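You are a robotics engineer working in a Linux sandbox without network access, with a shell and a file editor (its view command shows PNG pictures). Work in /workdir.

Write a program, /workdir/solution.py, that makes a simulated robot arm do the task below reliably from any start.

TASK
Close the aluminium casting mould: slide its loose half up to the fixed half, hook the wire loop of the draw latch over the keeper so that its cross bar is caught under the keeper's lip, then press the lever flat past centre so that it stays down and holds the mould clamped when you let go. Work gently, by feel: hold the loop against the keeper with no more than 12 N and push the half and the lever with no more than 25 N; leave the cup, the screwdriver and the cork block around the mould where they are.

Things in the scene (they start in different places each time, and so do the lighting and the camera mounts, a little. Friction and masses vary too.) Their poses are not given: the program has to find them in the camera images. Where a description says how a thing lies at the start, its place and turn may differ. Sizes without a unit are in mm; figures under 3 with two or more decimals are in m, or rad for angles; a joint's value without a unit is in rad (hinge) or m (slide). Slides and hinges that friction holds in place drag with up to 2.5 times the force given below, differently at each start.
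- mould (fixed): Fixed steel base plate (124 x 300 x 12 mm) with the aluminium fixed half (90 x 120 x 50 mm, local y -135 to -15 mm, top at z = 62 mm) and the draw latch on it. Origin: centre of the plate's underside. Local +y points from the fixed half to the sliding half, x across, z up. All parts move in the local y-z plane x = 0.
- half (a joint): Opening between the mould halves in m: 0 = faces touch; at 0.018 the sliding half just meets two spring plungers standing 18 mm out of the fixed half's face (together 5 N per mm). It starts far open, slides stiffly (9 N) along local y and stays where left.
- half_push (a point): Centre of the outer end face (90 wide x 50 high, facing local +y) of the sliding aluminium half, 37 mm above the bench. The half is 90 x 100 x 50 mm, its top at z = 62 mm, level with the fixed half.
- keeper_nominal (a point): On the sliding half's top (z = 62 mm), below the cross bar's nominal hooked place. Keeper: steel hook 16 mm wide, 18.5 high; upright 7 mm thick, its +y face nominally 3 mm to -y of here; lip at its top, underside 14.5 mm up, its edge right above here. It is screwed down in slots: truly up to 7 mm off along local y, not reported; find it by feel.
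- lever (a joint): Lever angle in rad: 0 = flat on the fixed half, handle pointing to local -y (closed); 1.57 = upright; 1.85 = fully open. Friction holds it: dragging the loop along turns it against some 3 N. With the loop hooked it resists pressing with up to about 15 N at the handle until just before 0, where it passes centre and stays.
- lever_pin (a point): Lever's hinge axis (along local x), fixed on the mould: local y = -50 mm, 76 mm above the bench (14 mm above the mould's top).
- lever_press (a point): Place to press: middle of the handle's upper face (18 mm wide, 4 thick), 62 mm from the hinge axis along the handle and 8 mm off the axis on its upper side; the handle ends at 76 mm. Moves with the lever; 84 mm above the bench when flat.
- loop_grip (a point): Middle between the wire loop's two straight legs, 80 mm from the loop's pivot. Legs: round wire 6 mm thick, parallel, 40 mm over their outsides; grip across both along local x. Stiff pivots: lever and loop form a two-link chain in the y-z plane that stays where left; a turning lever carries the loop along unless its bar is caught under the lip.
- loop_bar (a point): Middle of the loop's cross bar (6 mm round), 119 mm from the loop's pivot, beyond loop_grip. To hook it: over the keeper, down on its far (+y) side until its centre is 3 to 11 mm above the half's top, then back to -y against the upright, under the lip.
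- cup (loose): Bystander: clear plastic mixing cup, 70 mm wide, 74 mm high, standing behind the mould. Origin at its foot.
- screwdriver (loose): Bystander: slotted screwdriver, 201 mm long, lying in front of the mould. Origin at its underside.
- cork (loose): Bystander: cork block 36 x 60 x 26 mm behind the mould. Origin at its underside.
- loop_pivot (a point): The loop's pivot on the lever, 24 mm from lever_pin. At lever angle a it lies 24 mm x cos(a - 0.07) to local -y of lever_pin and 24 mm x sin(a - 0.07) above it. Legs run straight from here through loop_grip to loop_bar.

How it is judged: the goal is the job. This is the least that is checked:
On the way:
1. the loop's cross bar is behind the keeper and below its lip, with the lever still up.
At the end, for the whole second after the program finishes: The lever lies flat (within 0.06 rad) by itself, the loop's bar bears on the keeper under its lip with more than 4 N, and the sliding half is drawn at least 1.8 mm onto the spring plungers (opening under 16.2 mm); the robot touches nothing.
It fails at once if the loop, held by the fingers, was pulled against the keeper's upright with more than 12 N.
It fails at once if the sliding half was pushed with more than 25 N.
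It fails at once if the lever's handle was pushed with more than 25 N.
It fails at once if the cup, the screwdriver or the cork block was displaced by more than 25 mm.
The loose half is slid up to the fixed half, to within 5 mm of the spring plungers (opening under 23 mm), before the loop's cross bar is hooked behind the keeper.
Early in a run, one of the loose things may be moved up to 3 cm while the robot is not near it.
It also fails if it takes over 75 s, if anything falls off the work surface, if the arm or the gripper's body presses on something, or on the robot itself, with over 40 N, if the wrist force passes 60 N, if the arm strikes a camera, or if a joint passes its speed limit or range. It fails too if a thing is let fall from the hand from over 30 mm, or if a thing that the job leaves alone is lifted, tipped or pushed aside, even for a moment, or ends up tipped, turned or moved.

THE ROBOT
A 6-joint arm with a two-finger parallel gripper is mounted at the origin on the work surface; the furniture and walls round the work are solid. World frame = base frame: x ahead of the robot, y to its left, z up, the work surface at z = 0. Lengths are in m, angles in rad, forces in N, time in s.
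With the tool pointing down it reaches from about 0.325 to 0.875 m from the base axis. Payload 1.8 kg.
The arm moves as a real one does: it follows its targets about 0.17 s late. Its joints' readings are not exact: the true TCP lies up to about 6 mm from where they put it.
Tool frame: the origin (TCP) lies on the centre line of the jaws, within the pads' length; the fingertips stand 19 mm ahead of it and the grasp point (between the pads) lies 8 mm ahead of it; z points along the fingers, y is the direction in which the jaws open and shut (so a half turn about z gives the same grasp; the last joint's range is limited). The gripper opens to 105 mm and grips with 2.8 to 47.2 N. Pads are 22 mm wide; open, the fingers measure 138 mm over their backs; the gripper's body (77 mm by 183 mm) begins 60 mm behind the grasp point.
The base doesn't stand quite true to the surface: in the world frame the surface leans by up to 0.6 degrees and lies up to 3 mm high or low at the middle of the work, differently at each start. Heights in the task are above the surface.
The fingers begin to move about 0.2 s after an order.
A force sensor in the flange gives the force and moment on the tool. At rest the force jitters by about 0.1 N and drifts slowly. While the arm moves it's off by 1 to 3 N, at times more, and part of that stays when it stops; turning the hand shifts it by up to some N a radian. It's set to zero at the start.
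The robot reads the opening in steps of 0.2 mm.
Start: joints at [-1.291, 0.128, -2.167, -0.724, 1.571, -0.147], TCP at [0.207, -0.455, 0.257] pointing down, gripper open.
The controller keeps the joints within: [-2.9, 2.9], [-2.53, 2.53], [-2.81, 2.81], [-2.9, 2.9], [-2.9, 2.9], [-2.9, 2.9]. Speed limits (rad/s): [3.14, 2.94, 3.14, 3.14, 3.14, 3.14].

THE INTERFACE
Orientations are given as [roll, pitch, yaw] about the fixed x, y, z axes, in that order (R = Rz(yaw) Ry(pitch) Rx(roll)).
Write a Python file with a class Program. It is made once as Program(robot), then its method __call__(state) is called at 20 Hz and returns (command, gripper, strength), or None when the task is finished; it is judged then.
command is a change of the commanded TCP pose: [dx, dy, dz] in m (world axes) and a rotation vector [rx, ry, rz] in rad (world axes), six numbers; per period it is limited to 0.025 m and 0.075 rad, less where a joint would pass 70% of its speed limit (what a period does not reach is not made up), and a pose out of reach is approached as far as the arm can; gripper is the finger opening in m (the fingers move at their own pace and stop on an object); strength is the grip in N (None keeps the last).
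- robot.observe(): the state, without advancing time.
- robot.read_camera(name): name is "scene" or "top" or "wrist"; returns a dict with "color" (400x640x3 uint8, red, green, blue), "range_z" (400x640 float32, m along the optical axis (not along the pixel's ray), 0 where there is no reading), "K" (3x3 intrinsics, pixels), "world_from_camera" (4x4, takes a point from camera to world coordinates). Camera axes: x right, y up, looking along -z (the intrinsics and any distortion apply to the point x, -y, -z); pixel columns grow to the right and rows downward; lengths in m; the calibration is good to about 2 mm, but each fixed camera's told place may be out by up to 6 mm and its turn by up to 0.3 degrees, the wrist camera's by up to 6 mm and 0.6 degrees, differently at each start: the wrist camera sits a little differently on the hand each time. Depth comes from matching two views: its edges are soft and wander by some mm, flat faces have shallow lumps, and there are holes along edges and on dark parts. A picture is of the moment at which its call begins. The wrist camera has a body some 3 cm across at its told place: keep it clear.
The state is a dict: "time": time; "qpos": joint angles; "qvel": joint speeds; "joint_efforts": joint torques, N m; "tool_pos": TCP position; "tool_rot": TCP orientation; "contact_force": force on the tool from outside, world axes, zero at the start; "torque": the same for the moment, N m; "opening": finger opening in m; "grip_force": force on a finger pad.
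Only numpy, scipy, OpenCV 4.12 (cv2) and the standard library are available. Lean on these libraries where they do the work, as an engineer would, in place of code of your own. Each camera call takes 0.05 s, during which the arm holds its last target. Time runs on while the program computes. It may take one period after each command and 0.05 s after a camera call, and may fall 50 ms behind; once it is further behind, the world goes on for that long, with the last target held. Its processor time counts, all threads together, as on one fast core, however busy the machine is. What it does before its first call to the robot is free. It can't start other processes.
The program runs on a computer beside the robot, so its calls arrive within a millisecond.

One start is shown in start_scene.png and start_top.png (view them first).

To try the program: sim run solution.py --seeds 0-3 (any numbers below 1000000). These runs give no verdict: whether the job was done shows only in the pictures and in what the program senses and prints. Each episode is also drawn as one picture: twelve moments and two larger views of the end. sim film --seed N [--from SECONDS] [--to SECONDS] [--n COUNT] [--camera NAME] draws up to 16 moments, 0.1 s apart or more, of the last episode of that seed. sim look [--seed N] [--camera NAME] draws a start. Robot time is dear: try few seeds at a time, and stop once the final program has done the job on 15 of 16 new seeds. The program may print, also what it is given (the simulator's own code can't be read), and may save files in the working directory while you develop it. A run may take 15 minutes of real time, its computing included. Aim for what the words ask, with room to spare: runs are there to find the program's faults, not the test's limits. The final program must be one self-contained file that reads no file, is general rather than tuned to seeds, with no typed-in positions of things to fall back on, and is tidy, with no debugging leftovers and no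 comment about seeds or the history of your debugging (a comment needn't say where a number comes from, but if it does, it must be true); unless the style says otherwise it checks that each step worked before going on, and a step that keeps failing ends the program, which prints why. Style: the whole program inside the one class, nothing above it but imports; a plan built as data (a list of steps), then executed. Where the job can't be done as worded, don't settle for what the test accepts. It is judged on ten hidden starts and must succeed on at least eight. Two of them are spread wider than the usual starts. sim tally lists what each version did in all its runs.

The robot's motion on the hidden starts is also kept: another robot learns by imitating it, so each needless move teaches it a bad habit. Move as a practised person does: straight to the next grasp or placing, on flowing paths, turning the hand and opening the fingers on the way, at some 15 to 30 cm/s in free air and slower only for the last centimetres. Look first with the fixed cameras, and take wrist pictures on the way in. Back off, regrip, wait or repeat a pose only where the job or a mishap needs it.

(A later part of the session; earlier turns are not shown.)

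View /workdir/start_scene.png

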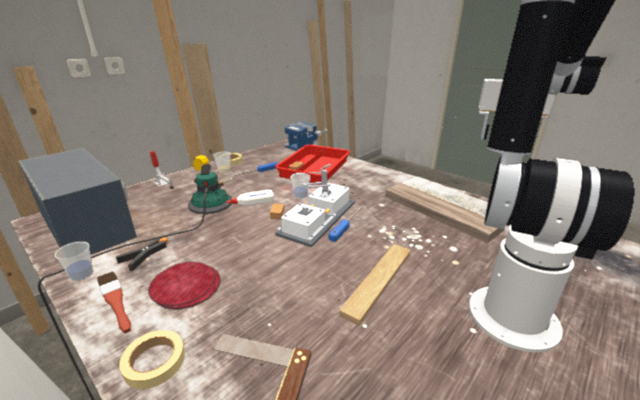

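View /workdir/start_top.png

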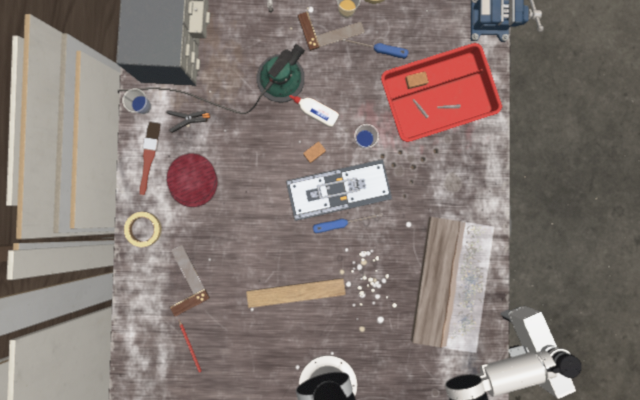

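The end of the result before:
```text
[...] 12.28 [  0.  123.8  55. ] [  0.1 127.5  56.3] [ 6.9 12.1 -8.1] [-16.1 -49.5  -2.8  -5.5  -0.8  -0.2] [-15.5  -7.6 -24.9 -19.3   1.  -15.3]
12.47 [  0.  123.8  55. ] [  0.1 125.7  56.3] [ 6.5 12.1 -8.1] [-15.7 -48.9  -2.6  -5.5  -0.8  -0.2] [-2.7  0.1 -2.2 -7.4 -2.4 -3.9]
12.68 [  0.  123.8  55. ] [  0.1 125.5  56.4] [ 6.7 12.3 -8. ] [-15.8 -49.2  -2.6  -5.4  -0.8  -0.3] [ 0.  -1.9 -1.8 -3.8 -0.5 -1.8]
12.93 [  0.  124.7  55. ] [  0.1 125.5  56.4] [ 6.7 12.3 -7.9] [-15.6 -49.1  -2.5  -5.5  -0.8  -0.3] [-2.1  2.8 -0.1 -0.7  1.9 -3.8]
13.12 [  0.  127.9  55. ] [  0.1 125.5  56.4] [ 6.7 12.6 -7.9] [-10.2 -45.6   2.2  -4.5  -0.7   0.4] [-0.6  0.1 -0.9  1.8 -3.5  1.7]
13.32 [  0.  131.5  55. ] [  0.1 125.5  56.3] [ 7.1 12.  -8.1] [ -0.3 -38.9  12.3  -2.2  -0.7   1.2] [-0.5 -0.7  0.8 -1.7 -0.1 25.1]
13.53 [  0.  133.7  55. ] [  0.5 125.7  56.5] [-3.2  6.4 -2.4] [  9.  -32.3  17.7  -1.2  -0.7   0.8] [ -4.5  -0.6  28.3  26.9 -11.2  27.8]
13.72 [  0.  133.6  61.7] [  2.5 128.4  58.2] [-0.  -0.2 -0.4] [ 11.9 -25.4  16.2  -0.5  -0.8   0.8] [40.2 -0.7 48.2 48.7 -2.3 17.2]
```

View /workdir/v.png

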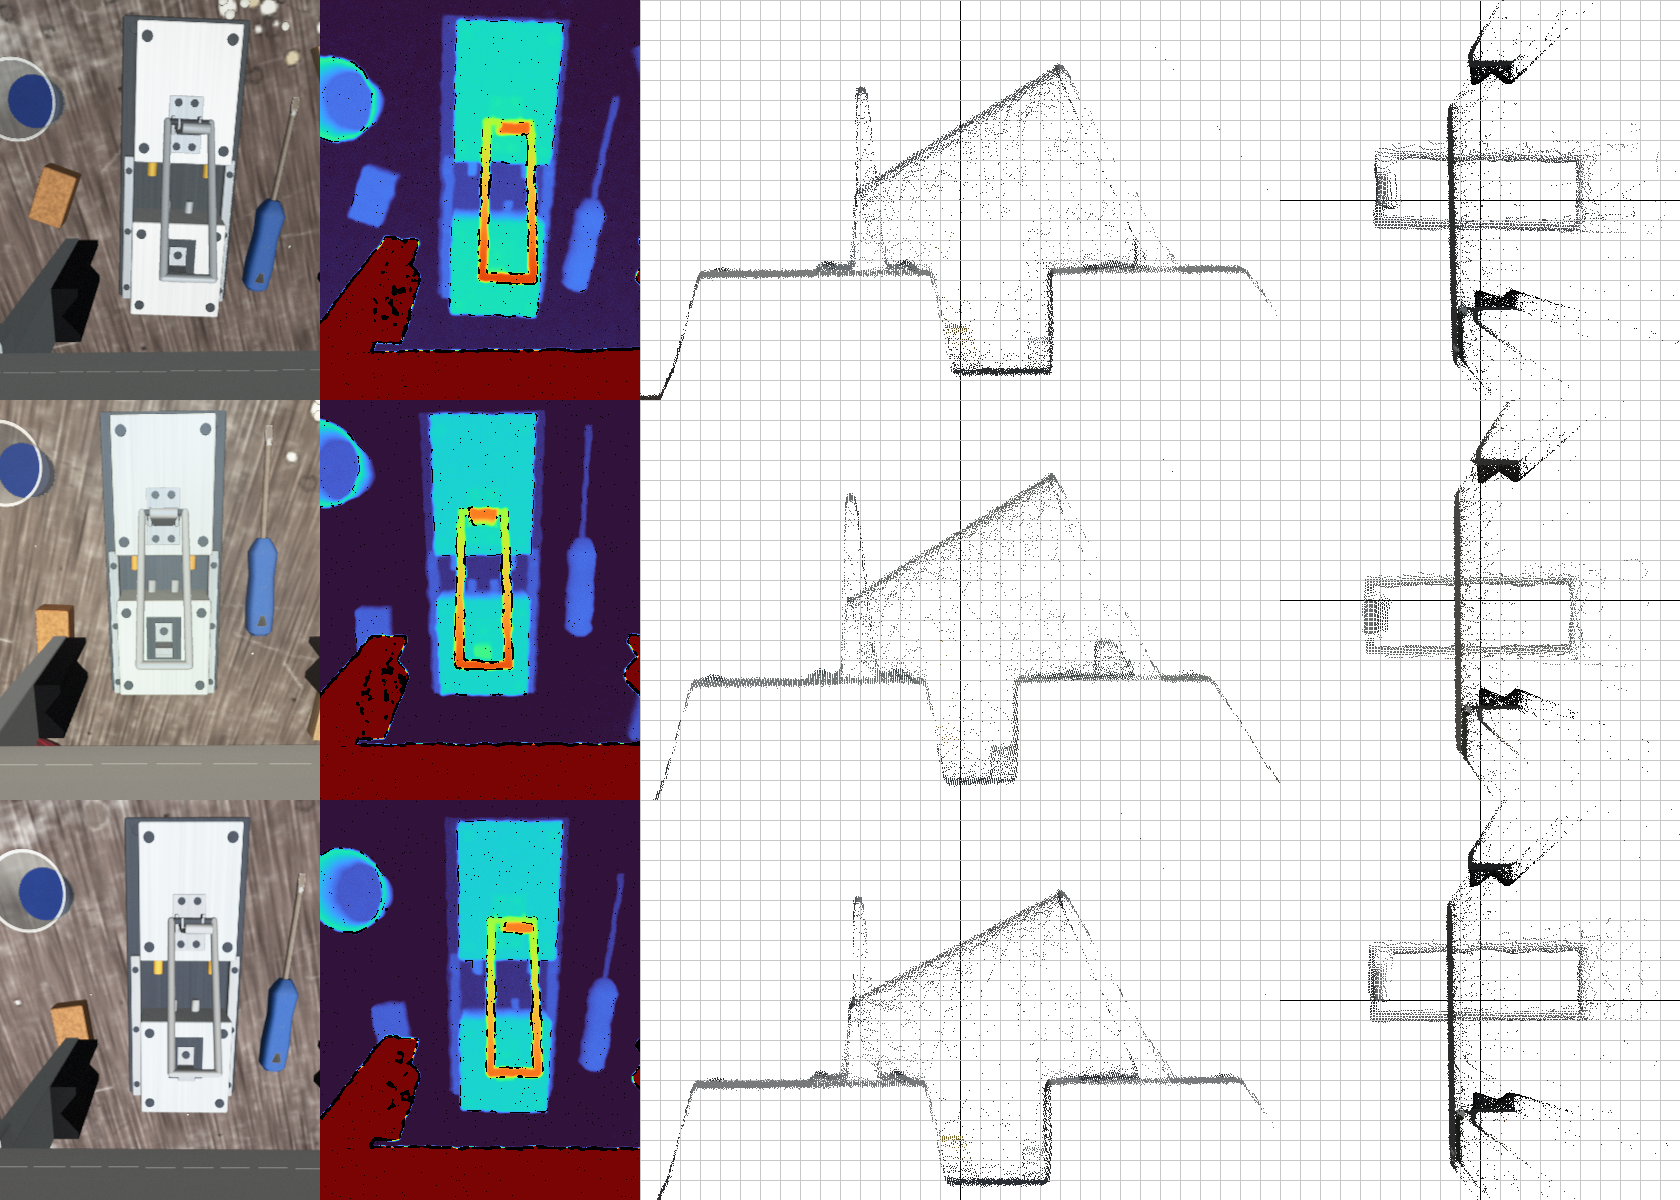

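```bash
cd /workdir; cat > solution.py <<'E'
import cv2
import numpy as np
from scipy import ndimage
from scipy.interpolate import BPoly, make_interp_spline
from scipy.optimize import least_squares
from scipy.spatial.transform import Rotation


class Program:
    """Closes the casting mould: slide the half, hook the loop, press the lever.

    Places are in the mould's frame unless called "world". The jaws open along
    the mould's x axis throughout, with the wrist camera on the lever's side;
    the hand only leans, a positive lean tipping its top towards +y.
    """

    class StepFailed(Exception):
        """A step's own check showed that it did not work."""

    # Robot
    PERIOD = 0.05
    LAG = 0.17
    ACCELERATION = 0.5
    TURN_RADIUS = 0.2               # path length counted per radian of turn
    TRIES = 3

    # Hand, in the tool frame
    PAD_HALF_WIDTH = 0.011
    PAD_SHOULDER = -0.027           # z of the step at the pads' upper end
    TIP_EDGE = np.array([0.011, 0.0, 0.019])
    PINCH = np.array([0.0, 0.0, 0.011])
    STRADDLE = 0.060                # clears the loop, fits on the half's face
    GRIP = 15.0

    # Mould and latch
    X, Y, Z = np.eye(3)
    TOP = 0.062
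    HALF_WIDTH = 0.045
    FIXED_END, FIXED_FACE = -0.135, -0.015
    HALF_LENGTH = 0.100
    PUSH_HEIGHT = 0.040
    PIN = np.array([0.0, -0.050, 0.076])
    CRANK, CRANK_PHASE = 0.024, 0.07
    HANDLE_FACE = 0.008
    PRESS_RADIUS = 0.064
    LOOP_LENGTH, LOOP_GRIP = 0.119, 0.078
    WIRE_RADIUS = 0.003
    KEEPER_HEIGHT, KEEPER_TOP_LENGTH = 0.0185, 0.010

    # Aims
    GAP_AIM, GAP_LIMIT = 0.0195, 0.0222
    PUSH_LEAN = 0.35
    GRIP_LEAN = 0.10                # lean of the hand when the loop is level
    BAR_HEIGHT = 0.008
    LIP_CLEARANCE = 0.004

    def __init__(self, robot):
        cv2.setNumThreads(1)
        self.robot = robot
        self.state = None
        self.target_pos = self.target_rot = None
        self.velocity = np.zeros(3)
        self.opening = 0.105
        self.camera_shift = np.zeros(3)
        self.origin, self.turn = np.zeros(3), Rotation.identity()
        self.gap = self.lever = self.loop = None
        self.keeper_world = self.bar_in_hand = None
        # name, action, step to go back to if it fails
        self.plan = [
            ("find the mould", self.find_mould, "find the mould"),
            ("survey the mould", self.survey_mould, "survey the mould"),
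            ("slide the half", self.slide_half, "survey the mould"),
            ("grip the loop", self.grip_loop, "survey the mould"),
            ("lower the loop", self.lower_loop, "survey the mould"),
            ("seat the bar", self.seat_bar, "survey the mould"),
            ("press the lever", self.press_lever, "survey the mould"),
            ("let go", self.let_go, "press the lever"),
        ]
        self.commands = self.execute()

    def __call__(self, state):
        self.state = state
        if self.target_pos is None:
            self.target_pos, self.target_rot = np.array(state["tool_pos"]), self.hand()
        command = next(self.commands, None)
        return None if command is None else (command, self.opening, self.GRIP)

    def execute(self):
        names = [name for name, _, _ in self.plan]
        failures = dict.fromkeys(names, 0)
        index = 0
        while index < len(self.plan):
            name, action, fallback = self.plan[index]
            try:
                yield from action()
                index += 1
            except self.StepFailed as reason:
                failures[name] += 1
                print(f"Could not {name}: {reason}.")
                if failures[name] == self.TRIES:
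                    print(f"Giving up after {self.TRIES} tries.")
                    return
                index = names.index(fallback)
        print("The mould is closed and latched.")

    def check(self, condition, reason):
        if not condition:
            raise self.StepFailed(reason)

    # ------------------------------------------------------------------ steps

    def find_mould(self):
        yield from self.hold(self.PERIOD)
        self.calibrate_wrist_camera()
        self.search_mould(self.look("top"))

    def survey_mould(self):
        """Fly along the mould and measure it in passing."""
        route = [self.pose([0, -0.15, 0.245], 0), self.pose([0, 0.03, 0.235], 0)]
        yield from self.glide(route, 0.28, end_speed=0.2)
        self.measure_mould()

    def slide_half(self):
        """Push the half with the fingertips until it is just short of the plungers."""
        self.opening = self.STRADDLE
        face = np.array([0, self.FIXED_FACE + self.gap + self.HALF_LENGTH, self.PUSH_HEIGHT])
        route = [self.pose(face + offset, self.PUSH_LEAN, self.TIP_EDGE)
                 for offset in ([0, 0.02, 0.17], [0, 0.03, 0.04], [0, 0.025, 0], [0, 0.008, 0])]
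        yield from self.glide(route, 0.25, end_speed=0.015)

        free, drag, goal, speed = [], [], None, 0.015
        for _ in self.periods(10):
            tip = self.where(self.TIP_EDGE)[1]
            if len(free) < 6:
                free.append(self.force())
            force = self.force() - np.median(free, axis=0)
            if goal is None and force[1] > 5:
                touch, goal = tip, tip - (self.gap - self.GAP_AIM)
            give = np.zeros(3)
            if goal is None:
                self.check(tip > face[1] - 0.012, "the fingers did not meet it")
            else:
                left = tip - goal - speed * self.LAG
                if touch - tip > 0.002:
                    drag.append(force[1])
                on_plungers = left < 0.004 and drag and force[1] > np.median(drag) + 2
                if left < 0 or on_plungers or force[1] > 23.5:
                    break
                cruise = np.interp(force[1], [17, 22], [0.04, 0.01])
                speed = min(speed + 0.003, cruise, 0.006 + 3 * left)
                give = 0.0008 * force * [1, 0, 1]
            yield self.nudge(give - speed * self.Y)
        self.measure_keeper()
        yield from self.back_off(self.Y, np.median(free, axis=0))
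        self.check(goal is not None and tip - goal < 0.005, "it stuck on the way")

    def grip_loop(self):
        """Swing up over the loop, measure it again from close by and pinch its legs."""
        above = self.grip_pose(0.04)
        here = self.where(self.PINCH)
        crest = self.on_loop(self.LOOP_LENGTH)[2] + 0.04
        route = [self.pose([0, here[1] + 0.01, crest - 0.03], self.lean()),
                 self.pose([0, here[1] - 0.02, crest + 0.01], 0), self.grip_pose(0.07), above]
        yield from self.glide(route, 0.25, end_speed=0.07)
        self.measure_mould()
        self.check(self.gap < self.GAP_LIMIT, "the half is not up to the plungers")
        yield from self.glide([self.grip_pose(0.015), self.grip_pose(0)], 0.08)
        yield from self.settle(0.002)
        self.opening = 0.0
        for _ in self.periods(1.2):
            yield from self.hold(self.PERIOD)
            if self.state["grip_force"] > 0.7 * self.GRIP:
                break
        self.check(self.holding_loop(), "its legs are not between the fingers")
        bar = self.world(self.on_loop(self.LOOP_LENGTH))
        self.bar_in_hand = self.hand().inv().apply(bar - self.state["tool_pos"])

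    def lower_loop(self):
        """Turn the hand with the loop and bring the bar down behind the keeper."""
        keeper = self.local(self.keeper_world)
        behind = keeper[1] + self.WIRE_RADIUS + self.LIP_CLEARANCE
        goal = np.array([0, behind, keeper[2] + self.BAR_HEIGHT])
        start = self.aimed(self.bar_in_hand)
        first, last = self.latch_angles(start), self.latch_angles(goal)
        across, rest = start[0], self.force()
        duration = 0.6 + 1.5 * abs(last[1] - first[1])
        for share in self.ease(duration):
            self.lever, self.loop = first + share * (last - first)
            force = self.force() - rest
            self.check(force[2] < 12, "it met something on the way down")
            across += 0.0005 * force[0] * self.PERIOD
            bar = self.on_loop(self.LOOP_LENGTH) + across * self.X
            yield self.aim(*self.pose(bar, self.GRIP_LEAN - self.loop, self.bar_in_hand))
        self.check(self.holding_loop(), "it slipped from the fingers")

    def seat_bar(self):
        """Draw the bar back under the lip until the upright is felt."""
        keeper = self.local(self.keeper_world)
        bar = self.aimed(self.bar_in_hand)
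        places, pulls = [], []
        for _ in self.periods(6):
            place, pull = self.where(self.bar_in_hand), self.force()[1]
            places.append(place[1])
            pulls.append(pull)
            moved = np.maximum.accumulate(places) - places
            sliding = (moved > 0.001) & (moved < moved[-1] - 0.0005)
            if sliding.sum() >= 3:
                drag = np.median(np.array(pulls)[sliding][-8:])
                if pull > drag + 2 and place[1] < keeper[1] + 0.003:
                    break
            self.check(place[1] > keeper[1] - 0.005, "the keeper was not felt")
            bar[1] -= np.interp(bar[1] - keeper[1], [0.001, 0.004], [0.003, 0.01]) * self.PERIOD
            self.lever, self.loop = self.latch_angles(bar)
            yield self.aim(*self.pose(bar, self.GRIP_LEAN - self.loop, self.bar_in_hand))
        else:
            raise self.StepFailed("the loop would not move")
        self.lever, self.loop = self.latch_angles(place)
        self.check(place[2] - keeper[2] < 0.013, "the bar is not below the lip")
        yield from self.release()

    def press_lever(self):
        """Roll the handle down with the shut fingertips until its stop is felt."""
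        here = self.where(self.TIP_EDGE)
        angle = self.lever + 0.12
        lean = self.lean()
        ready = self.on_handle(angle)
        route = [self.pose([0, here[1] + 0.01, ready[2]], lean, self.TIP_EDGE),
                 self.pose(ready + 0.03 * self.handle_axes(angle)[1], lean, self.TIP_EDGE),
                 self.pose(ready, lean, self.TIP_EDGE)]
        for command in self.glide(route, 0.18, end_speed=0.03):
            if self.where(self.TIP_EDGE)[2] > self.PIN[2] + 0.015:
                self.opening = 0.0
            yield command

        start, free, peak, radius, across = angle, [], 0.0, self.PRESS_RADIUS, 0.0
        for _ in self.periods(10):
            if len(free) < 5:
                free.append(self.force())
            force = self.force() - np.median(free, axis=0)
            self.lever = self.handle_angle(self.where(self.TIP_EDGE), self.HANDLE_FACE)
            along, normal = self.handle_axes(self.lever)
            if self.lever > 0.15:
                peak = max(peak, force @ normal)
            if self.lever < 0.06 and force @ normal > 6 or self.lever < -0.1:
                break
            self.check(np.linalg.norm(force) < 23, "it resists too much")
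            speed = np.interp(angle, [0.03, 0.25], [0.005, 0.05])
            angle -= speed * self.PERIOD / radius
            radius = np.clip(radius + 0.0008 * (force @ along) * self.PERIOD, 0.058, 0.070)
            across += 0.0005 * force[0] * self.PERIOD
            tip = self.on_handle(angle, radius) + across * self.X
            yield self.aim(*self.pose(tip, np.interp(angle, [0.1, start], [-0.05, lean]), self.TIP_EDGE))
        yield from self.back_off(self.Z, np.median(free, axis=0))

    def let_go(self):
        """Lift off and see that the lever stays down."""
        yield from self.glide([self.pose(self.where(self.TIP_EDGE) + 0.06 * self.Z, 0, self.TIP_EDGE)], 0.18)
        yield from self.settle(0.004)
        self.look("wrist")

    # --------------------------------------------------------- latch geometry

    def pivot(self):
        return self.PIN + self.CRANK * self.handle_axes(self.lever - self.CRANK_PHASE)[0]

    def on_loop(self, distance):
        return self.pivot() + distance * np.array([0, np.cos(self.loop), np.sin(self.loop)])

    @staticmethod
    def handle_axes(angle):
        """Unit vectors along the handle and out of its upper face."""
        cos, sin = np.cos(angle), np.sin(angle)
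        return np.array([0, -cos, sin]), np.array([0, sin, cos])

    def on_handle(self, angle, radius=PRESS_RADIUS):
        along, normal = self.handle_axes(angle)
        return self.PIN + radius * along + self.HANDLE_FACE * normal

    def handle_angle(self, points, offset):
        """Lever angle at which points lie `offset` off the axis on the handle's upper side."""
        _, y, z = (points - self.PIN).T
        return np.arctan2(z, -y) - np.arcsin(offset / np.hypot(y, z))

    def latch_angles(self, bar):
        """Lever angle (short of its open stop) and loop slope that put the bar at `bar`."""
        _, y, z = bar - self.PIN
        span = np.hypot(y, z)
        cos = (span**2 + self.CRANK**2 - self.LOOP_LENGTH**2) / (2 * span * self.CRANK)
        crank = np.pi - np.arctan2(z, y) - np.arccos(np.clip(cos, -1, 1))
        crank = min(crank, 1.82 - self.CRANK_PHASE)
        slope = np.arctan2(z - self.CRANK * np.sin(crank), y + self.CRANK * np.cos(crank))
        return np.array([crank + self.CRANK_PHASE, slope])

    def grip_pose(self, standoff):
        pinch = self.PINCH + standoff * self.Z
        return self.pose(self.on_loop(self.LOOP_GRIP), self.GRIP_LEAN - self.loop, pinch)

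    # ------------------------------------------------------ frames and senses

    def world(self, points):
        return np.asarray(points) @ self.turn.as_matrix().T + self.origin

    def local(self, points):
        return (points - self.origin) @ self.turn.as_matrix()

    def hand(self):
        return Rotation.from_euler("xyz", self.state["tool_rot"])

    def lean(self):
        _, y, z = (self.turn.inv() * self.target_rot).apply(-self.Z)
        return np.arctan2(y, z)

    def where(self, tool_point):
        return self.local(self.state["tool_pos"] + self.hand().apply(tool_point))

    def aimed(self, tool_point):
        return self.local(self.target_pos + self.target_rot.apply(tool_point))

    def force(self):
        return self.turn.inv().apply(self.state["contact_force"])

    def holding_loop(self):
        return abs(self.state["opening"] - 0.040) < 0.005

    def pose(self, place, lean, tool_point=(0, 0, 0)):
        """World TCP pose that puts `tool_point` at `place`."""
        down = Rotation.from_euler("xyz", [np.pi, 0, -np.pi / 2])
        rot = self.turn * Rotation.from_euler("x", -lean) * down
        return self.world(place) - rot.apply(tool_point), rot

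    # ----------------------------------------------------------------- motion

    def periods(self, seconds):
        return range(round(seconds / self.PERIOD))

    def ease(self, seconds):
        """Shares of a move that starts and ends at rest, one per period."""
        time = np.linspace(0, 1, len(self.periods(seconds)) + 1)[1:]
        return time**2 * (3 - 2 * time)

    def aim(self, pos, rot):
        """The command that takes the target to a world pose."""
        command = np.r_[pos - self.target_pos, (rot * self.target_rot.inv()).as_rotvec()]
        self.velocity = command[:3] / self.PERIOD
        self.target_pos, self.target_rot = pos, rot
        return command

    def nudge(self, velocity):
        return self.aim(self.target_pos + self.turn.apply(velocity) * self.PERIOD, self.target_rot)

    def hold(self, seconds):
        for _ in self.periods(seconds):
            yield self.nudge(np.zeros(3))

    def settle(self, tolerance):
        for _ in self.periods(0.6):
            if np.linalg.norm(self.state["tool_pos"] - self.target_pos) < tolerance:
                return
            yield from self.hold(self.PERIOD)

    def back_off(self, direction, free_force):
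        """Start away from a contact, so that the fingers don't rub on leaving."""
        for _ in self.periods(0.25):
            if (self.force() - free_force) @ direction < 2:
                return
            yield self.nudge(0.05 * direction)

    def release(self):
        self.opening = self.STRADDLE
        for _ in self.periods(1):
            if self.state["opening"] > 0.043:
                return
            yield from self.hold(self.PERIOD)

    def glide(self, route, cruise, end_speed=0.0):
        """Follow the Bezier curve with the route's poses as control points, from the present motion on."""
        start_rot = self.target_rot
        speed = np.linalg.norm(self.velocity)
        lead = [(self.target_pos, start_rot), (self.target_pos + 0.2 * self.velocity, start_rot)]
        controls = np.array([np.r_[pos, (rot * start_rot.inv()).as_rotvec()] for pos, rot in lead + route])
        curve = BPoly(controls[:, None], [0, 1])(np.linspace(0, 1, 100))
        shifts, turns = np.linalg.norm(np.diff(curve, axis=0).reshape(-1, 2, 3), axis=2).T
        lengths = np.r_[0, np.cumsum(np.maximum(shifts, self.TURN_RADIUS * turns) + 1e-9)]
        path = make_interp_spline(lengths, curve, k=1)
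        left = lengths[-1]
        while left > 0.5 * end_speed * self.PERIOD:
            braking = np.sqrt(end_speed**2 + 0.8 * self.ACCELERATION * left)
            speed = min(speed + self.ACCELERATION * self.PERIOD, cruise, braking)
            left = max(left - speed * self.PERIOD, 0)
            point = path(lengths[-1] - left)
            yield self.aim(point[:3], Rotation.from_rotvec(point[3:]) * start_rot)

    # ----------------------------------------------------------------- vision

    def look(self, name):
        """A picture with a world point for each pixel (NaN without depth)."""
        self.state = self.robot.observe()
        view = dict(self.robot.read_camera(name))
        frame, lens = np.array(view["world_from_camera"]), np.array(view["K"])
        view["axes"] = frame[:3, :3] * [1, -1, -1]
        view["eye"] = frame[:3, 3] + (name == "wrist") * self.hand().apply(self.camera_shift)
        depth = np.where(view["range_z"] > 0, view["range_z"], np.nan)
        rows, columns = np.indices(depth.shape)
        scaled = np.stack([columns * depth, rows * depth, depth], axis=-1)
        view["points"] = scaled @ (view["axes"] @ np.linalg.inv(lens)).T + view["eye"]
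        return view

    def sample(self, view, image, places):
        """Values of an image where places appear in it (NaN outside)."""
        pixels = (self.world(places) - view["eye"]) @ view["axes"] @ np.transpose(view["K"])
        column, row, depth = np.moveaxis(pixels, -1, 0)
        return ndimage.map_coordinates(image, [row / depth, column / depth], float, order=1, cval=np.nan)

    def densest(self, values, width, what):
        """Middle of the densest cluster among the values."""
        self.check(len(values) >= 15, f"{what} is not in sight")
        values = np.sort(values)
        ends = np.searchsorted(values, values + width)
        first = np.argmax(ends - np.arange(len(values)))
        return np.median(values[first:ends[first]])

    def fit_level(self, points, tolerance, what):
        """Coefficients of the nearly level plane z = a x + b y + c that holds most points."""
        rows = np.c_[points[:, :2], np.ones(len(points))]
        plane = np.array([0, 0, self.densest(points[:, 2], 2 * tolerance, what)])
        for band in (3 * tolerance, 2 * tolerance, tolerance):
            near = abs(rows @ plane - points[:, 2]) < band
            plane = np.linalg.lstsq(rows[near], points[near, 2], rcond=None)[0]
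        return plane

    def calibrate_wrist_camera(self):
        """Find how the camera sits on the hand from where it sees the open fingers."""
        self.camera_shift = np.zeros(3)
        points = self.look("wrist")["points"].reshape(-1, 3)
        points = (points - self.state["tool_pos"]) @ self.hand().as_matrix()
        points = points[abs(points[:, 2] + 0.02) < 0.03]
        marks = []
        for finger in (points[points[:, 1] < 0], points[points[:, 1] > 0]):
            x, y, z = finger.T
            flank = self.densest(x, 0.002, "a finger")
            inner = self.densest(y[(x < flank - 0.003) & (z < -0.035)], 0.002, "a finger")
            on_pad = (x < flank - 0.003) & (abs(abs(inner) - abs(y) - 0.004) < 0.002)
            marks.append([flank, inner, self.densest(z[on_pad], 0.002, "a finger")])
        self.camera_shift = [self.PAD_HALF_WIDTH, 0, self.PAD_SHOULDER] - np.mean(marks, axis=0)

    def search_mould(self, view):
        """Match the halves' plan against a map of all that is as high as they are."""
        points = view["points"].reshape(-1, 3)
        points = points[abs(np.hypot(points[:, 0], points[:, 1]) - 0.6) < 0.4]
        bench = self.fit_level(points[abs(points[:, 2]) < 0.03][::10], 0.004, "the bench")
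        level = abs(points[:, 2] - points[:, :2] @ bench[:2] - bench[2] - self.TOP) < 0.014
        cell = 0.006
        bins = np.arange(0, 1, cell), np.arange(-0.7, 0.7, cell)
        seen = np.histogram2d(*points[:, :2].T, bins)[0]
        chart = np.float32(np.histogram2d(*points[level, :2].T, bins)[0] / np.maximum(seen, 1))

        ahead, left = np.mgrid[-32:33, -32:33] * cell
        matches = []
        for yaw in np.radians(np.arange(0, 360, 5)):
            x = abs(ahead * np.cos(yaw) + left * np.sin(yaw))
            y = left * np.cos(yaw) - ahead * np.sin(yaw)
            fixed = (y > self.FIXED_END) & (y < self.FIXED_FACE)
            latch = (x < 0.026) & (abs(y) < 0.075)
            solid = (x < self.HALF_WIDTH) & (fixed | (abs(y - 0.09) < 0.045)) & ~latch
            maybe = (x < self.HALF_WIDTH) & (fixed | (abs(y - 0.09) < 0.06))
            empty = (x < 0.07) & (abs(y - 0.008) < 0.168) & ~maybe
            template = (np.float32(solid) - empty) / solid.sum()
            _, score, _, (j, i) = cv2.minMaxLoc(cv2.filter2D(chart, -1, template, borderType=cv2.BORDER_CONSTANT))
            matches.append((score, yaw, bins[0][i] + cell / 2, bins[1][j] + cell / 2))
        best = matches.index(max(matches))
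        self.check(matches[best][0] > 0.5, "nothing on the bench has its shape")

        # The plan is nearly symmetric: the outline tells which end is which.
        fits = []
        for _, yaw, x, y in (matches[best], matches[best - len(matches) // 2]):
            self.origin = np.array([x, y, bench @ [x, y, 1]])
            self.turn, self.gap = Rotation.from_euler("z", yaw), 0.055
            heights = self.local(view["points"])[..., 2]
            solid = ndimage.median_filter(np.clip(np.nan_to_num(heights / self.TOP), 0, 1), 3)
            misfit = self.fit_outline(view, solid, heights, 0.025, 0.004)
            fits.append((misfit, self.origin, self.turn, self.gap))
        _, self.origin, self.turn, self.gap = min(fits, key=lambda fit: fit[0])

    def fit_outline(self, view, image, heights, reach, blur):
        """Fit frame and gap to where the image falls from about 1 at the tops' edges; returns the misfit."""
        inner = self.FIXED_FACE + self.gap
        marks = []
        for low, high, slides in ((self.FIXED_END, self.FIXED_FACE, 0), (inner, inner + self.HALF_LENGTH, 1)):
            for side, end in ((-1, low), (1, high)):
                marks += [(side * self.HALF_WIDTH, y, side, 0, slides) for y in np.linspace(low + 0.02, high - 0.02, 24)]
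                marks += [(x, end, 0, side, slides) for x in np.linspace(-0.04, 0.04, 32)]
        x, y, out_x, out_y, slides = np.array(marks).T
        pitch = 0.00025
        steps = np.arange(-reach, reach, pitch)[:, None]
        places = np.stack(np.broadcast_arrays(x + steps * out_x, y + steps * out_y, self.TOP), axis=-1)
        fall = -ndimage.gaussian_filter1d(self.sample(view, image, places), blur / pitch, axis=0, order=1, mode="nearest")
        offsets = steps[np.argmax(fall, axis=0), 0]
        covered = (self.sample(view, np.uint8(heights > self.TOP + 0.02), places) > 0) & (abs(steps - offsets) < 0.004)
        good = (fall.max(axis=0) * blur / pitch > 0.05) & ~covered.any(axis=0)
        rows = np.c_[out_x, out_y, x * out_y - y * out_x, slides * out_y][good]
        self.check(len(rows) > 50 and np.linalg.matrix_rank(rows) == 4, "too little of its outline is in sight")
        fit = least_squares(lambda change: rows @ change - offsets[good], np.zeros(4), lambda _: rows.copy(),
                            loss="soft_l1", f_scale=blur / 3)
        self.origin = self.world([*fit.x[:2], 0])
        self.turn = self.turn * Rotation.from_euler("z", fit.x[2])
        self.gap += fit.x[3]
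        return np.mean(abs(fit.fun))

    def measure_mould(self):
        """Mould frame, gap, lever angle and loop slope from one wrist picture."""
        view = self.look("wrist")
        points = self.local(view["points"])
        x, y, z = np.moveaxis(points, -1, 0)
        over = (abs(x) < self.HALF_WIDTH) & (abs(y) < 0.15)
        plane = self.fit_level(points[over & (abs(z - self.TOP) < 0.02)][::4], 0.001, "its top")
        heights = z - plane[0] * x - plane[1] * y - plane[2] + self.TOP
        tilt = Rotation.from_rotvec([plane[1], -plane[0], 0])
        self.origin = self.world(plane[2] * self.Z - tilt.apply(self.TOP * self.Z))
        self.turn = self.turn * tilt

        level = abs(heights - self.TOP) < 0.005
        grey = cv2.cvtColor(view["color"], cv2.COLOR_RGB2GRAY)
        self.fit_outline(view, cv2.medianBlur(np.uint8(level), 3), heights, 0.02, 0.002)
        misfit = self.fit_outline(view, grey / np.median(grey[level & over]), heights, 0.004, 0.0007)
        self.check(misfit < 0.0015, "its outline does not fit the picture")

        points = self.local(view["points"][over & (heights > self.TOP + 0.004)])
        self.measure_lever(points)
        x, y, z = (points - self.pivot()).T
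        radius = np.hypot(y, z)
        legs = (abs(abs(x) - 0.017) < 0.002) & (abs(radius - self.LOOP_GRIP) < 0.03)
        slopes = np.arctan2(z, y)[legs] - 0.8 * self.WIRE_RADIUS / radius[legs]
        self.loop = self.densest(slopes, 0.05, "the loop")

    def measure_lever(self, points):
        x, y, z = (points - self.PIN).T
        handle = (abs(x) < 0.007) & (abs(np.hypot(y, z) - 0.07) < 0.01) & (z > 0) & (y < 0.04)
        self.lever = self.densest(self.handle_angle(points[handle], 0.006), 0.08, "the lever")

    def measure_keeper(self):
        """Place on the half's top below the lip's edge, as a guide for feeling."""
        x, y, z = self.local(self.look("wrist")["points"]).reshape(-1, 3).T
        near = (abs(x) < 0.035) & (abs(y - 0.055) < 0.03)
        top = self.densest(z[near & (abs(z - self.TOP) < 0.01)], 0.002, "the half")
        crown = y[near & (abs(x) < 0.006) & (abs(z - top - self.KEEPER_HEIGHT) < 0.003)]
        middle = self.densest(crown, 1.3 * self.KEEPER_TOP_LENGTH, "the keeper")
        self.keeper_world = self.world([0, middle + self.KEEPER_TOP_LENGTH / 2, top])
E
cat > off.py <<'E'
import pickle,time,numpy as np
from solution import Program
np.set_printoptions(precision=2,suppress=True,linewidth=200)
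class R:
    def observe(s): return s.st
    def read_camera(s,n): return s.c[n]
class P(Program):
    def fit_outline(s,*a):
        m=super().fit_outline(*a); print('   [%.2f g%.1f]'%(m*1e3,s.gap*1e3),end=''); return m
def show(p): print(p.origin*1e3,p.turn.as_euler('xyz',degrees=True),'gap %.2f'%(p.gap*1e3),p.lever and round(p.lever,3),p.loop and round(p.loop,3),end=' ')
if __name__=='__main__':
  for t in [6547,20455,38825,72600,4684,57268]:
    d=pickle.load(open(f'data/start_{t}.pkl','rb'));r=R();r.st=d['st'];r.c=d;p=P(r)
    t0=time.process_time();p.calibrate_wrist_camera();p.search_mould(p.look('top'));show(p);print(p.camera_shift*1e3,time.process_time()-t0)
    try: D=pickle.load(open(f'data/p1_{t}.pkl','rb'))
    except: continue
    k=p.origin,p.turn,p.gap
    for i in (1,2,3,4,5,13):
        if i<13:p.origin,p.turn,p.gap=k
        else: p.gap-=.022
        r.st,c=D['pics'][i];r.c={'wrist':c};t0=time.process_time()
        try: p.measure_mould();show(p);print(p.where([0,0,0])*1e3,'%.3f'%(time.process_time()-t0))
        except p.StepFailed as e: print(e)
    F=np.array([p.turn.inv().apply(st['contact_force']) for st,_ in D['log']]);i=np.argmax(F[:,1]>4)
    a=p.local(D['log'][i][0]['tool_pos'])[1];b=p.local(D['pics'][10][0]['tool_pos'])[1]
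    print('gap by touch',(a-.096)*1e3,(b-.096)*1e3)
E
OPENBLAS_NUM_THREADS=1 python3 off.py
```

```text
   [1.78 g57.0]   [4.47 g55.3][479.27  48.75   8.05] [  0.     0.   -16.97] gap 57.04 None None [ 3.76 -1.69  1.98] 0.23391902099999995
   [1.26 g54.0]   [0.62 g56.7][473.79  49.1    1.06] [  0.79  -0.01 -15.85] gap 56.69 1.448 0.538 [-19.69 -71.62 244.06] 0.027
   [1.41 g53.9]   [0.66 g56.1][473.73  48.63   0.49] [  0.65   0.08 -15.81] gap 56.13 1.463 0.542 [ -8.94 -18.76 242.7 ] 0.024
   [1.18 g56.8]   [0.64 g56.1][473.88  48.56   0.19] [  0.6    0.06 -15.79] gap 56.11 1.471 0.546 [ -2.05   6.08 242.47] 0.024
   [1.19 g56.5]   [0.52 g57.0][473.79  47.53   0.01] [  0.6   -0.01 -15.87] gap 57.05 1.496 0.543 [  3.41  22.38 240.99] 0.022
   [1.12 g55.8]   [0.51 g57.1][474.04  47.47  -0.19] [  0.55  -0.07 -15.78] gap 57.09 1.51 0.544 [  2.22  65.46 229.43] 0.022
   [1.12 g32.4]   [0.45 g32.9][473.56  47.52  -0.11] [  0.57  -0.   -15.87] gap 32.90 1.514 0.547 [  2.83  62.16 210.34] 0.020
gap by touch 57.68818599010378 33.5721464808032
   [3.13 g43.1]   [6.80 g42.4][496.28  98.2   -0.6 ] [ 0.    0.   14.75] gap 43.11 None None [3.   4.42 0.96] 0.1956979940000001
   [1.08 g40.8]   [0.32 g42.7][497.45  93.29  -2.49] [ 0.6   0.41 15.74] gap 42.73 1.428 0.536 [-76.45 -49.46 246.2 ] 0.020
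   [1.12 g41.0]   [0.60 g42.4][498.24  93.23  -2.93] [ 0.63  0.5  15.21] gap 42.41 1.443 0.537 [-37.9   -6.15 245.92] 0.021
   [1.07 g43.1]   [0.43 g42.4][497.66  92.86  -3.17] [ 0.59  0.57 15.63] gap 42.43 1.463 0.539 [-16.05  13.22 246.27] 0.022
   [1.22 g43.2]   [0.40 g42.9][497.74  92.17  -3.33] [ 0.57  0.59 15.69] gap 42.88 1.477 0.538 [ -4.19  25.24 244.15] 0.024
   [1.09 g42.1]   [0.57 g42.8][497.24  91.95  -3.52] [ 0.56  0.64 16.08] gap 42.79 1.488 0.542 [ -0.44  68.67 235.67] 0.023
   [1.16 g18.5]   [0.63 g19.2][496.12  91.57  -3.32] [ 0.56  0.68 16.79] gap 19.19 1.486 0.543 [ -0.88  65.22 213.41] 0.021
gap by touch 42.84027277716954 19.112466622106695
   [1.95 g58.3]   [4.86 g58.8][535.32 106.19   3.78] [  0.     0.   -14.44] gap 58.29 None None [ 4.97 -0.13 -0.11] 0.1962854260000002
   [1.38 g56.8]   [0.32 g58.3][526.6  106.32  -2.44] [  0.69   0.7  -14.02] gap 58.33 1.459 0.465 [-24.36 -79.05 249.13] 0.023
   [1.43 g56.0]   [0.68 g58.2][525.03 106.29  -2.83] [  0.59   0.57 -13.22] gap 58.19 1.478 0.468 [ -4.95 -19.26 248.82] 0.024
   [1.03 g58.4]   [0.66 g58.0][525.36 106.04  -2.91] [  0.57   0.68 -13.59] gap 57.98 1.485 0.469 [  2.9    8.6  246.69] 0.022
   [1.09 g58.8]   [0.57 g58.8][525.06 105.03  -3.01] [  0.56   0.68 -13.65] gap 58.84 1.52 0.467 [  9.01  26.51 244.02] 0.022
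   [1.37 g57.9]   [0.46 g58.4][525.37 106.19  -3.13] [  0.56   0.58 -13.63] gap 58.37 1.522 0.476 [  9.78  68.55 232.06] 0.024
   [1.26 g34.2]   [0.50 g34.5][525.09 105.21  -3.15] [  0.54   0.61 -13.73] gap 34.51 1.531 0.472 [ 10.45  66.15 213.53] 0.021
gap by touch 58.816813424885424 34.587930796223496
   [1.61 g46.5]   [5.51 g48.1][602.62  16.27   0.77] [0.   0.   3.73] gap 46.50 None None [0.46 0.06 2.42] 0.19731078600000007
   [1.54 g56.7]   [5.06 g55.2][590.6   42.16   1.22] [  0.    0.  -14.6] gap 56.72 None None [-0.86  0.46 -4.4 ] 0.19749929600000016
   [1.87 g47.7]   [5.43 g50.1][527.31 168.05   1.95] [ 0.    0.   -7.41] gap 47.72 None None [-3.71 -0.94 -1.63] 0.19708014600000023
```

```bash
cd /workdir; python3 - <<'E'
s=open('solution.py').read()
a=s.index("        fall = -ndimage"); b=s.index("        rows = np.c_[out_x")
s=s[:a]+'''        sigma = blur / pitch
        fall = -sigma * ndimage.gaussian_filter1d(self.sample(view, image, places), sigma, 0, order=1, mode="nearest")
        edges = (fall > contrast) & (fall == ndimage.maximum_filter1d(fall, 2 * round(sigma) + 1, 0))
        offsets = steps[np.argmax(edges, axis=0), 0]
        covered = (self.sample(view, np.uint8(heights > self.TOP + 0.02), places) > 0) & (abs(steps - offsets) < 0.004)
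        good = edges.any(axis=0) & ~covered.any(axis=0) & ~np.isnan(fall).any(axis=0)
'''+s[b:]
s=s.replace("heights, reach, blur):","heights, reach, blur, contrast):").replace("0.025, 0.004)","0.025, 0.004, 0.12)").replace("0.02, 0.002)","0.02, 0.002, 0.25)").replace("0.004, 0.0007)","0.004, 0.0007, 0.025)")
open('solution.py','w').write(s)
E
OPENBLAS_NUM_THREADS=1 python3 off.py
cat > devtail.py <<'E'

import pickle
np.set_printoptions(precision=2,suppress=True,linewidth=200)
Base=Program
class Program(Base):
    def __init__(s,r):
        super().__init__(r); s.log=[]; s.pics=[]; s.step=''; s.tag=0
        s.plan=[(n,s.wrap(n,a),*f) for n,a,*f in s.plan]
    def wrap(s,n,a):
        def g():
            s.step=n
            try: yield from a()
            finally: print('%5.2f %-16s gap %.1f lever %.3f loop %.3f'%(s.state['time'],n,(s.gap or 0)*1e3,s.lever or 0,s.loop or 0),s.origin*1e3,s.turn.as_euler('xyz',degrees=True),'keeper',None if s.keeper_world is None else s.local(s.keeper_world)*1e3,'bar',None if s.bar_in_hand is None or n[:4] not in('lowe','seat') else s.where(s.bar_in_hand)*1e3)
        return g
    def look(s,n):
        v=super().look(n)
        if n=='top' and not s.tag: s.tag=int(abs(v['world_from_camera'][0,3])*1e7)%100000; print('tag',s.tag,'shift',s.camera_shift*1e3)
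        s.pics.append((s.step,n,s.state,{k:v[k] for k in('color','range_z','K','world_from_camera')},(s.origin,s.turn,s.gap,s.camera_shift)))
        return v
    def __call__(s,st):
        r=None
        try: r=super().__call__(st)
        finally:
            b=s.bar_in_hand if s.step[:4] in('lowe','seat') else s.PINCH if s.step[:4]=='grip' else s.TIP_EDGE
            s.log.append(dict(st=st,step=s.step,aim=s.aimed(b),at=s.where(b),f=s.force(),lever=s.lever,lean=s.lean(),cmd=r))
            if r is None: pickle.dump(dict(log=s.log,pics=s.pics),open(f'data/r_{s.tag}.pkl','wb'))
        return r
E
cat > go.sh <<'E'
cat solution.py devtail.py $2 > dev.py; sim run dev.py --seeds $1
E
cat > lg.py <<'E'
import pickle,sys,numpy as np,cv2
np.set_printoptions(precision=1,suppress=True,linewidth=200,formatter={'float':'{:6.1f}'.format})
D=pickle.load(open(f'data/r_{sys.argv[1]}.pkl','rb'));a,b,k=float(sys.argv[2]),float(sys.argv[3]),int(sys.argv[4])
for l in [l for l in D['log'] if a<=l['st']['time']<=b][::k]:
    st=l['st'];print('%5.2f %s'%(st['time'],l['step'][:4]),l['aim']*1e3,l['at']*1e3,l['f'],'op %.1f g %.1f a %.2f L %.2f'%(st['opening']*1e3,st['grip_force'],l['lever'] or 0,l['lean']))
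ims=[p[3]['color'][...,::-1] for p in D['pics'][2:]]
while len(ims)%2: ims.append(ims[0]*0)
cv2.imwrite('v.png',np.vstack([np.hstack(ims[i:i+2]) for i in range(0,len(ims),2)]))
E
sh go.sh 0
```

```text
   [1.64 g57.1]   [4.22 g55.7][479.26  48.73   8.05] [  0.     0.   -16.98] gap 57.07 None None [ 3.76 -1.69  1.98] 0.16660693399999998
   [1.18 g54.0]   [0.55 g56.6][474.44  48.94   1.03] [  0.76  -0.07 -16.19] gap 56.63 1.446 0.538 [-19.64 -71.91 244.07] 0.020
   [1.28 g53.9]   [0.67 g56.0][474.4   48.52   0.48] [  0.65   0.07 -16.19] gap 56.01 1.463 0.542 [ -9.43 -18.92 242.72] 0.018
   [1.04 g56.7]   [0.64 g56.0][474.27  48.5    0.2 ] [  0.6    0.02 -16.02] gap 56.02 1.471 0.545 [ -2.31   6.   242.46] 0.019
   [1.00 g56.5]   [0.56 g57.0][473.91  47.5    0.03] [  0.58   0.01 -15.99] gap 57.04 1.495 0.543 [  3.19  22.32 240.98] 0.018
   [1.08 g55.8]   [0.57 g57.1][474.    47.47  -0.19] [  0.54   0.01 -15.89] gap 57.09 1.51 0.545 [  1.82  65.44 229.44] 0.020
   [1.36 g32.5]   [0.46 g32.9][473.54  47.5   -0.16] [  0.58   0.04 -15.91] gap 32.93 1.515 0.547 [  2.64  62.19 210.39] 0.018
gap by touch 57.71068223559736 33.59441007476185
   [3.15 g43.3]   [6.59 g42.9][496.35  98.08  -0.6 ] [ 0.   0.  14.8] gap 43.34 None None [3.   4.42 0.96] 0.16544823399999997
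   [1.08 g40.8]   [0.35 g42.8][497.5   93.25  -2.48] [ 0.6   0.38 15.73] gap 42.77 1.428 0.536 [-76.33 -49.42 246.25] 0.017
   [1.23 g41.1]   [0.57 g42.3][497.72  93.14  -2.96] [ 0.59  0.4  15.63] gap 42.28 1.441 0.538 [-36.98  -6.1  246.01] 0.017
   [1.07 g43.1]   [0.51 g42.4][497.6   92.86  -3.18] [ 0.61  0.57 15.67] gap 42.42 1.463 0.539 [-15.99  13.28 246.28] 0.016
   [1.23 g43.0]   [0.49 g42.9][497.78  92.15  -3.32] [ 0.59  0.57 15.68] gap 42.91 1.476 0.538 [ -4.13  25.36 244.13] 0.016
   [1.13 g42.0]   [0.56 g42.8][497.62  92.05  -3.55] [ 0.54  0.63 15.84] gap 42.82 1.488 0.542 [ -1.06  68.61 235.71] 0.016
   [1.26 g18.4]   [0.62 g19.1][497.14  91.89  -3.35] [ 0.6   0.68 15.95] gap 19.09 1.488 0.543 [ -2.9   65.34 213.37] 0.017
gap by touch 42.88836965811049 19.154574444764233
   [1.88 g58.6]   [4.41 g59.3][535.24 105.95   3.78] [  0.     0.   -14.39] gap 58.61 None None [ 4.97 -0.13 -0.11] 0.153987259
   [1.19 g56.8]   [0.59 g58.4][526.15 106.32  -2.47] [  0.68   0.68 -13.77] gap 58.43 1.461 0.465 [-24.23 -78.91 249.13] 0.017
   [1.45 g56.1]   [0.68 g57.9][525.89 106.19  -2.83] [  0.57   0.63 -13.85] gap 57.93 1.476 0.468 [ -5.8  -19.47 248.8 ] 0.017
   [1.00 g58.4]   [0.65 g58.0][525.56 106.03  -2.97] [  0.56   0.69 -13.75] gap 57.97 1.484 0.47 [  2.66   8.53 246.75] 0.017
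   [1.07 g58.8]   [0.63 g58.8][525.23 104.97  -2.98] [  0.55   0.66 -13.79] gap 58.84 1.52 0.467 [  8.84  26.51 243.99] 0.017
   [1.24 g57.9]   [0.59 g58.4][525.52 106.13  -3.14] [  0.55   0.56 -13.78] gap 58.39 1.522 0.475 [  9.5   68.57 232.06] 0.017
   [1.46 g34.2]   [0.50 g34.5][525.08 105.21  -3.13] [  0.55   0.64 -13.74] gap 34.48 1.532 0.472 [ 10.33  66.2  213.5 ] 0.017
gap by touch 58.8338651244806 34.60491081551684
   [1.61 g46.5]   [5.51 g48.1][602.62  16.27   0.77] [0.   0.   3.73] gap 46.50 None None [0.46 0.06 2.42] 0.15886759099999992
   [1.54 g56.7]   [4.86 g55.2][590.6   42.16   1.22] [  0.    0.  -14.6] gap 56.72 None None [-0.86  0.46 -4.4 ] 0.15946700099999989
   [2.04 g47.6]   [5.46 g50.6][527.31 168.13   1.95] [ 0.    0.   -7.39] gap 47.57 None None [-3.71 -0.94 -1.63] 0.16116810199999998
seed 0: ran (23.57 s, 0.17 s of it while the program computed)
  peaks (forces smoothed over 0.04 s; joint_speed as a share of its limit): {'wrist_N': 12.65, 'joint_speed': 0.36}
  printed:
    tag 6547 shift [ 3.72 -1.71  1.98]
     0.10 find the mould   gap 57.4 lever 0.000 loop 0.000 [478.53  48.74   8.07] [  0.     0.   -16.43] keeper None bar None
     2.77 survey the mould gap 55.9 lever 1.467 loop 0.544 [474.51  48.5    0.27] [  0.6    0.01 -16.1 ] keeper None bar None
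     6.82 slide the half   gap 55.9 lever 1.467 loop 0.544 [474.51  48.5    0.27] [  0.6    0.01 -16.1 ] keeper [-0.   57.89 61.25] bar None
     8.22 grip the loop    gap 55.9 lever 1.467 loop 0.544 [474.63  48.47   0.27] [  0.61  -0.11 -16.1 ] keeper [-0.   57.89 61.25] bar None
    Could not grip the loop: too little of its outline is in sight.
     9.07 survey the mould gap 55.9 lever 1.467 loop 0.544 [474.61  48.49   0.3 ] [  0.62  -0.08 -16.1 ] keeper [-0.   57.89 61.2 ] bar None
    Could not survey the mould: too little of its outline is in sight.
     9.77 survey the mould gap 71.3 lever 1.465 loop 0.542 [475.07  48.1    0.34] [  0.64  -0.07 -16.58] keeper [-1.04 58.15 61.14] bar None
    12.97 slide the half   gap 71.3 lever 1.465 loop 0.542 [475.07  48.1    0.34] [  0.64  -0.07 -16.58] keeper [-1.04 58.15 61.14] bar None
    Could not slide the half: the fingers did not meet it.
    14.37 survey the mould gap 80.8 lever 1.460 loop 0.542 [474.82  48.17   0.33] [  0.61  -0.05 -16.46] keeper [-0.69 58.12 61.19] bar None
    17.57 slide the half   gap 80.8 lever 1.460 loop 0.542 [474.82  48.17   0.33] [  0.61  -0.05 -16.46] keeper [-0.69 58.12 61.19] bar None
    Could not slide the half: the fingers did not meet it.
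    19.02 survey the mould gap 80.7 lever 1.464 loop 0.542 [475.08  48.08   0.31] [  0.62  -0.03 -16.64] keeper [-1.17 58.13 61.2 ] bar None
    22.27 slide the half   gap 80.7 lever 1.464 loop 0.542 [475.08  48.08   0.31] [  0.62  -0.03 -16.64] keeper [-1.17 58.13 61.2 ] bar None
    Could not slide the half: the fingers did not meet it.
    Giving up after 3 tries.
seed 0 drawn, picture: /workdir/pics/film_10_0.png
1 run
```

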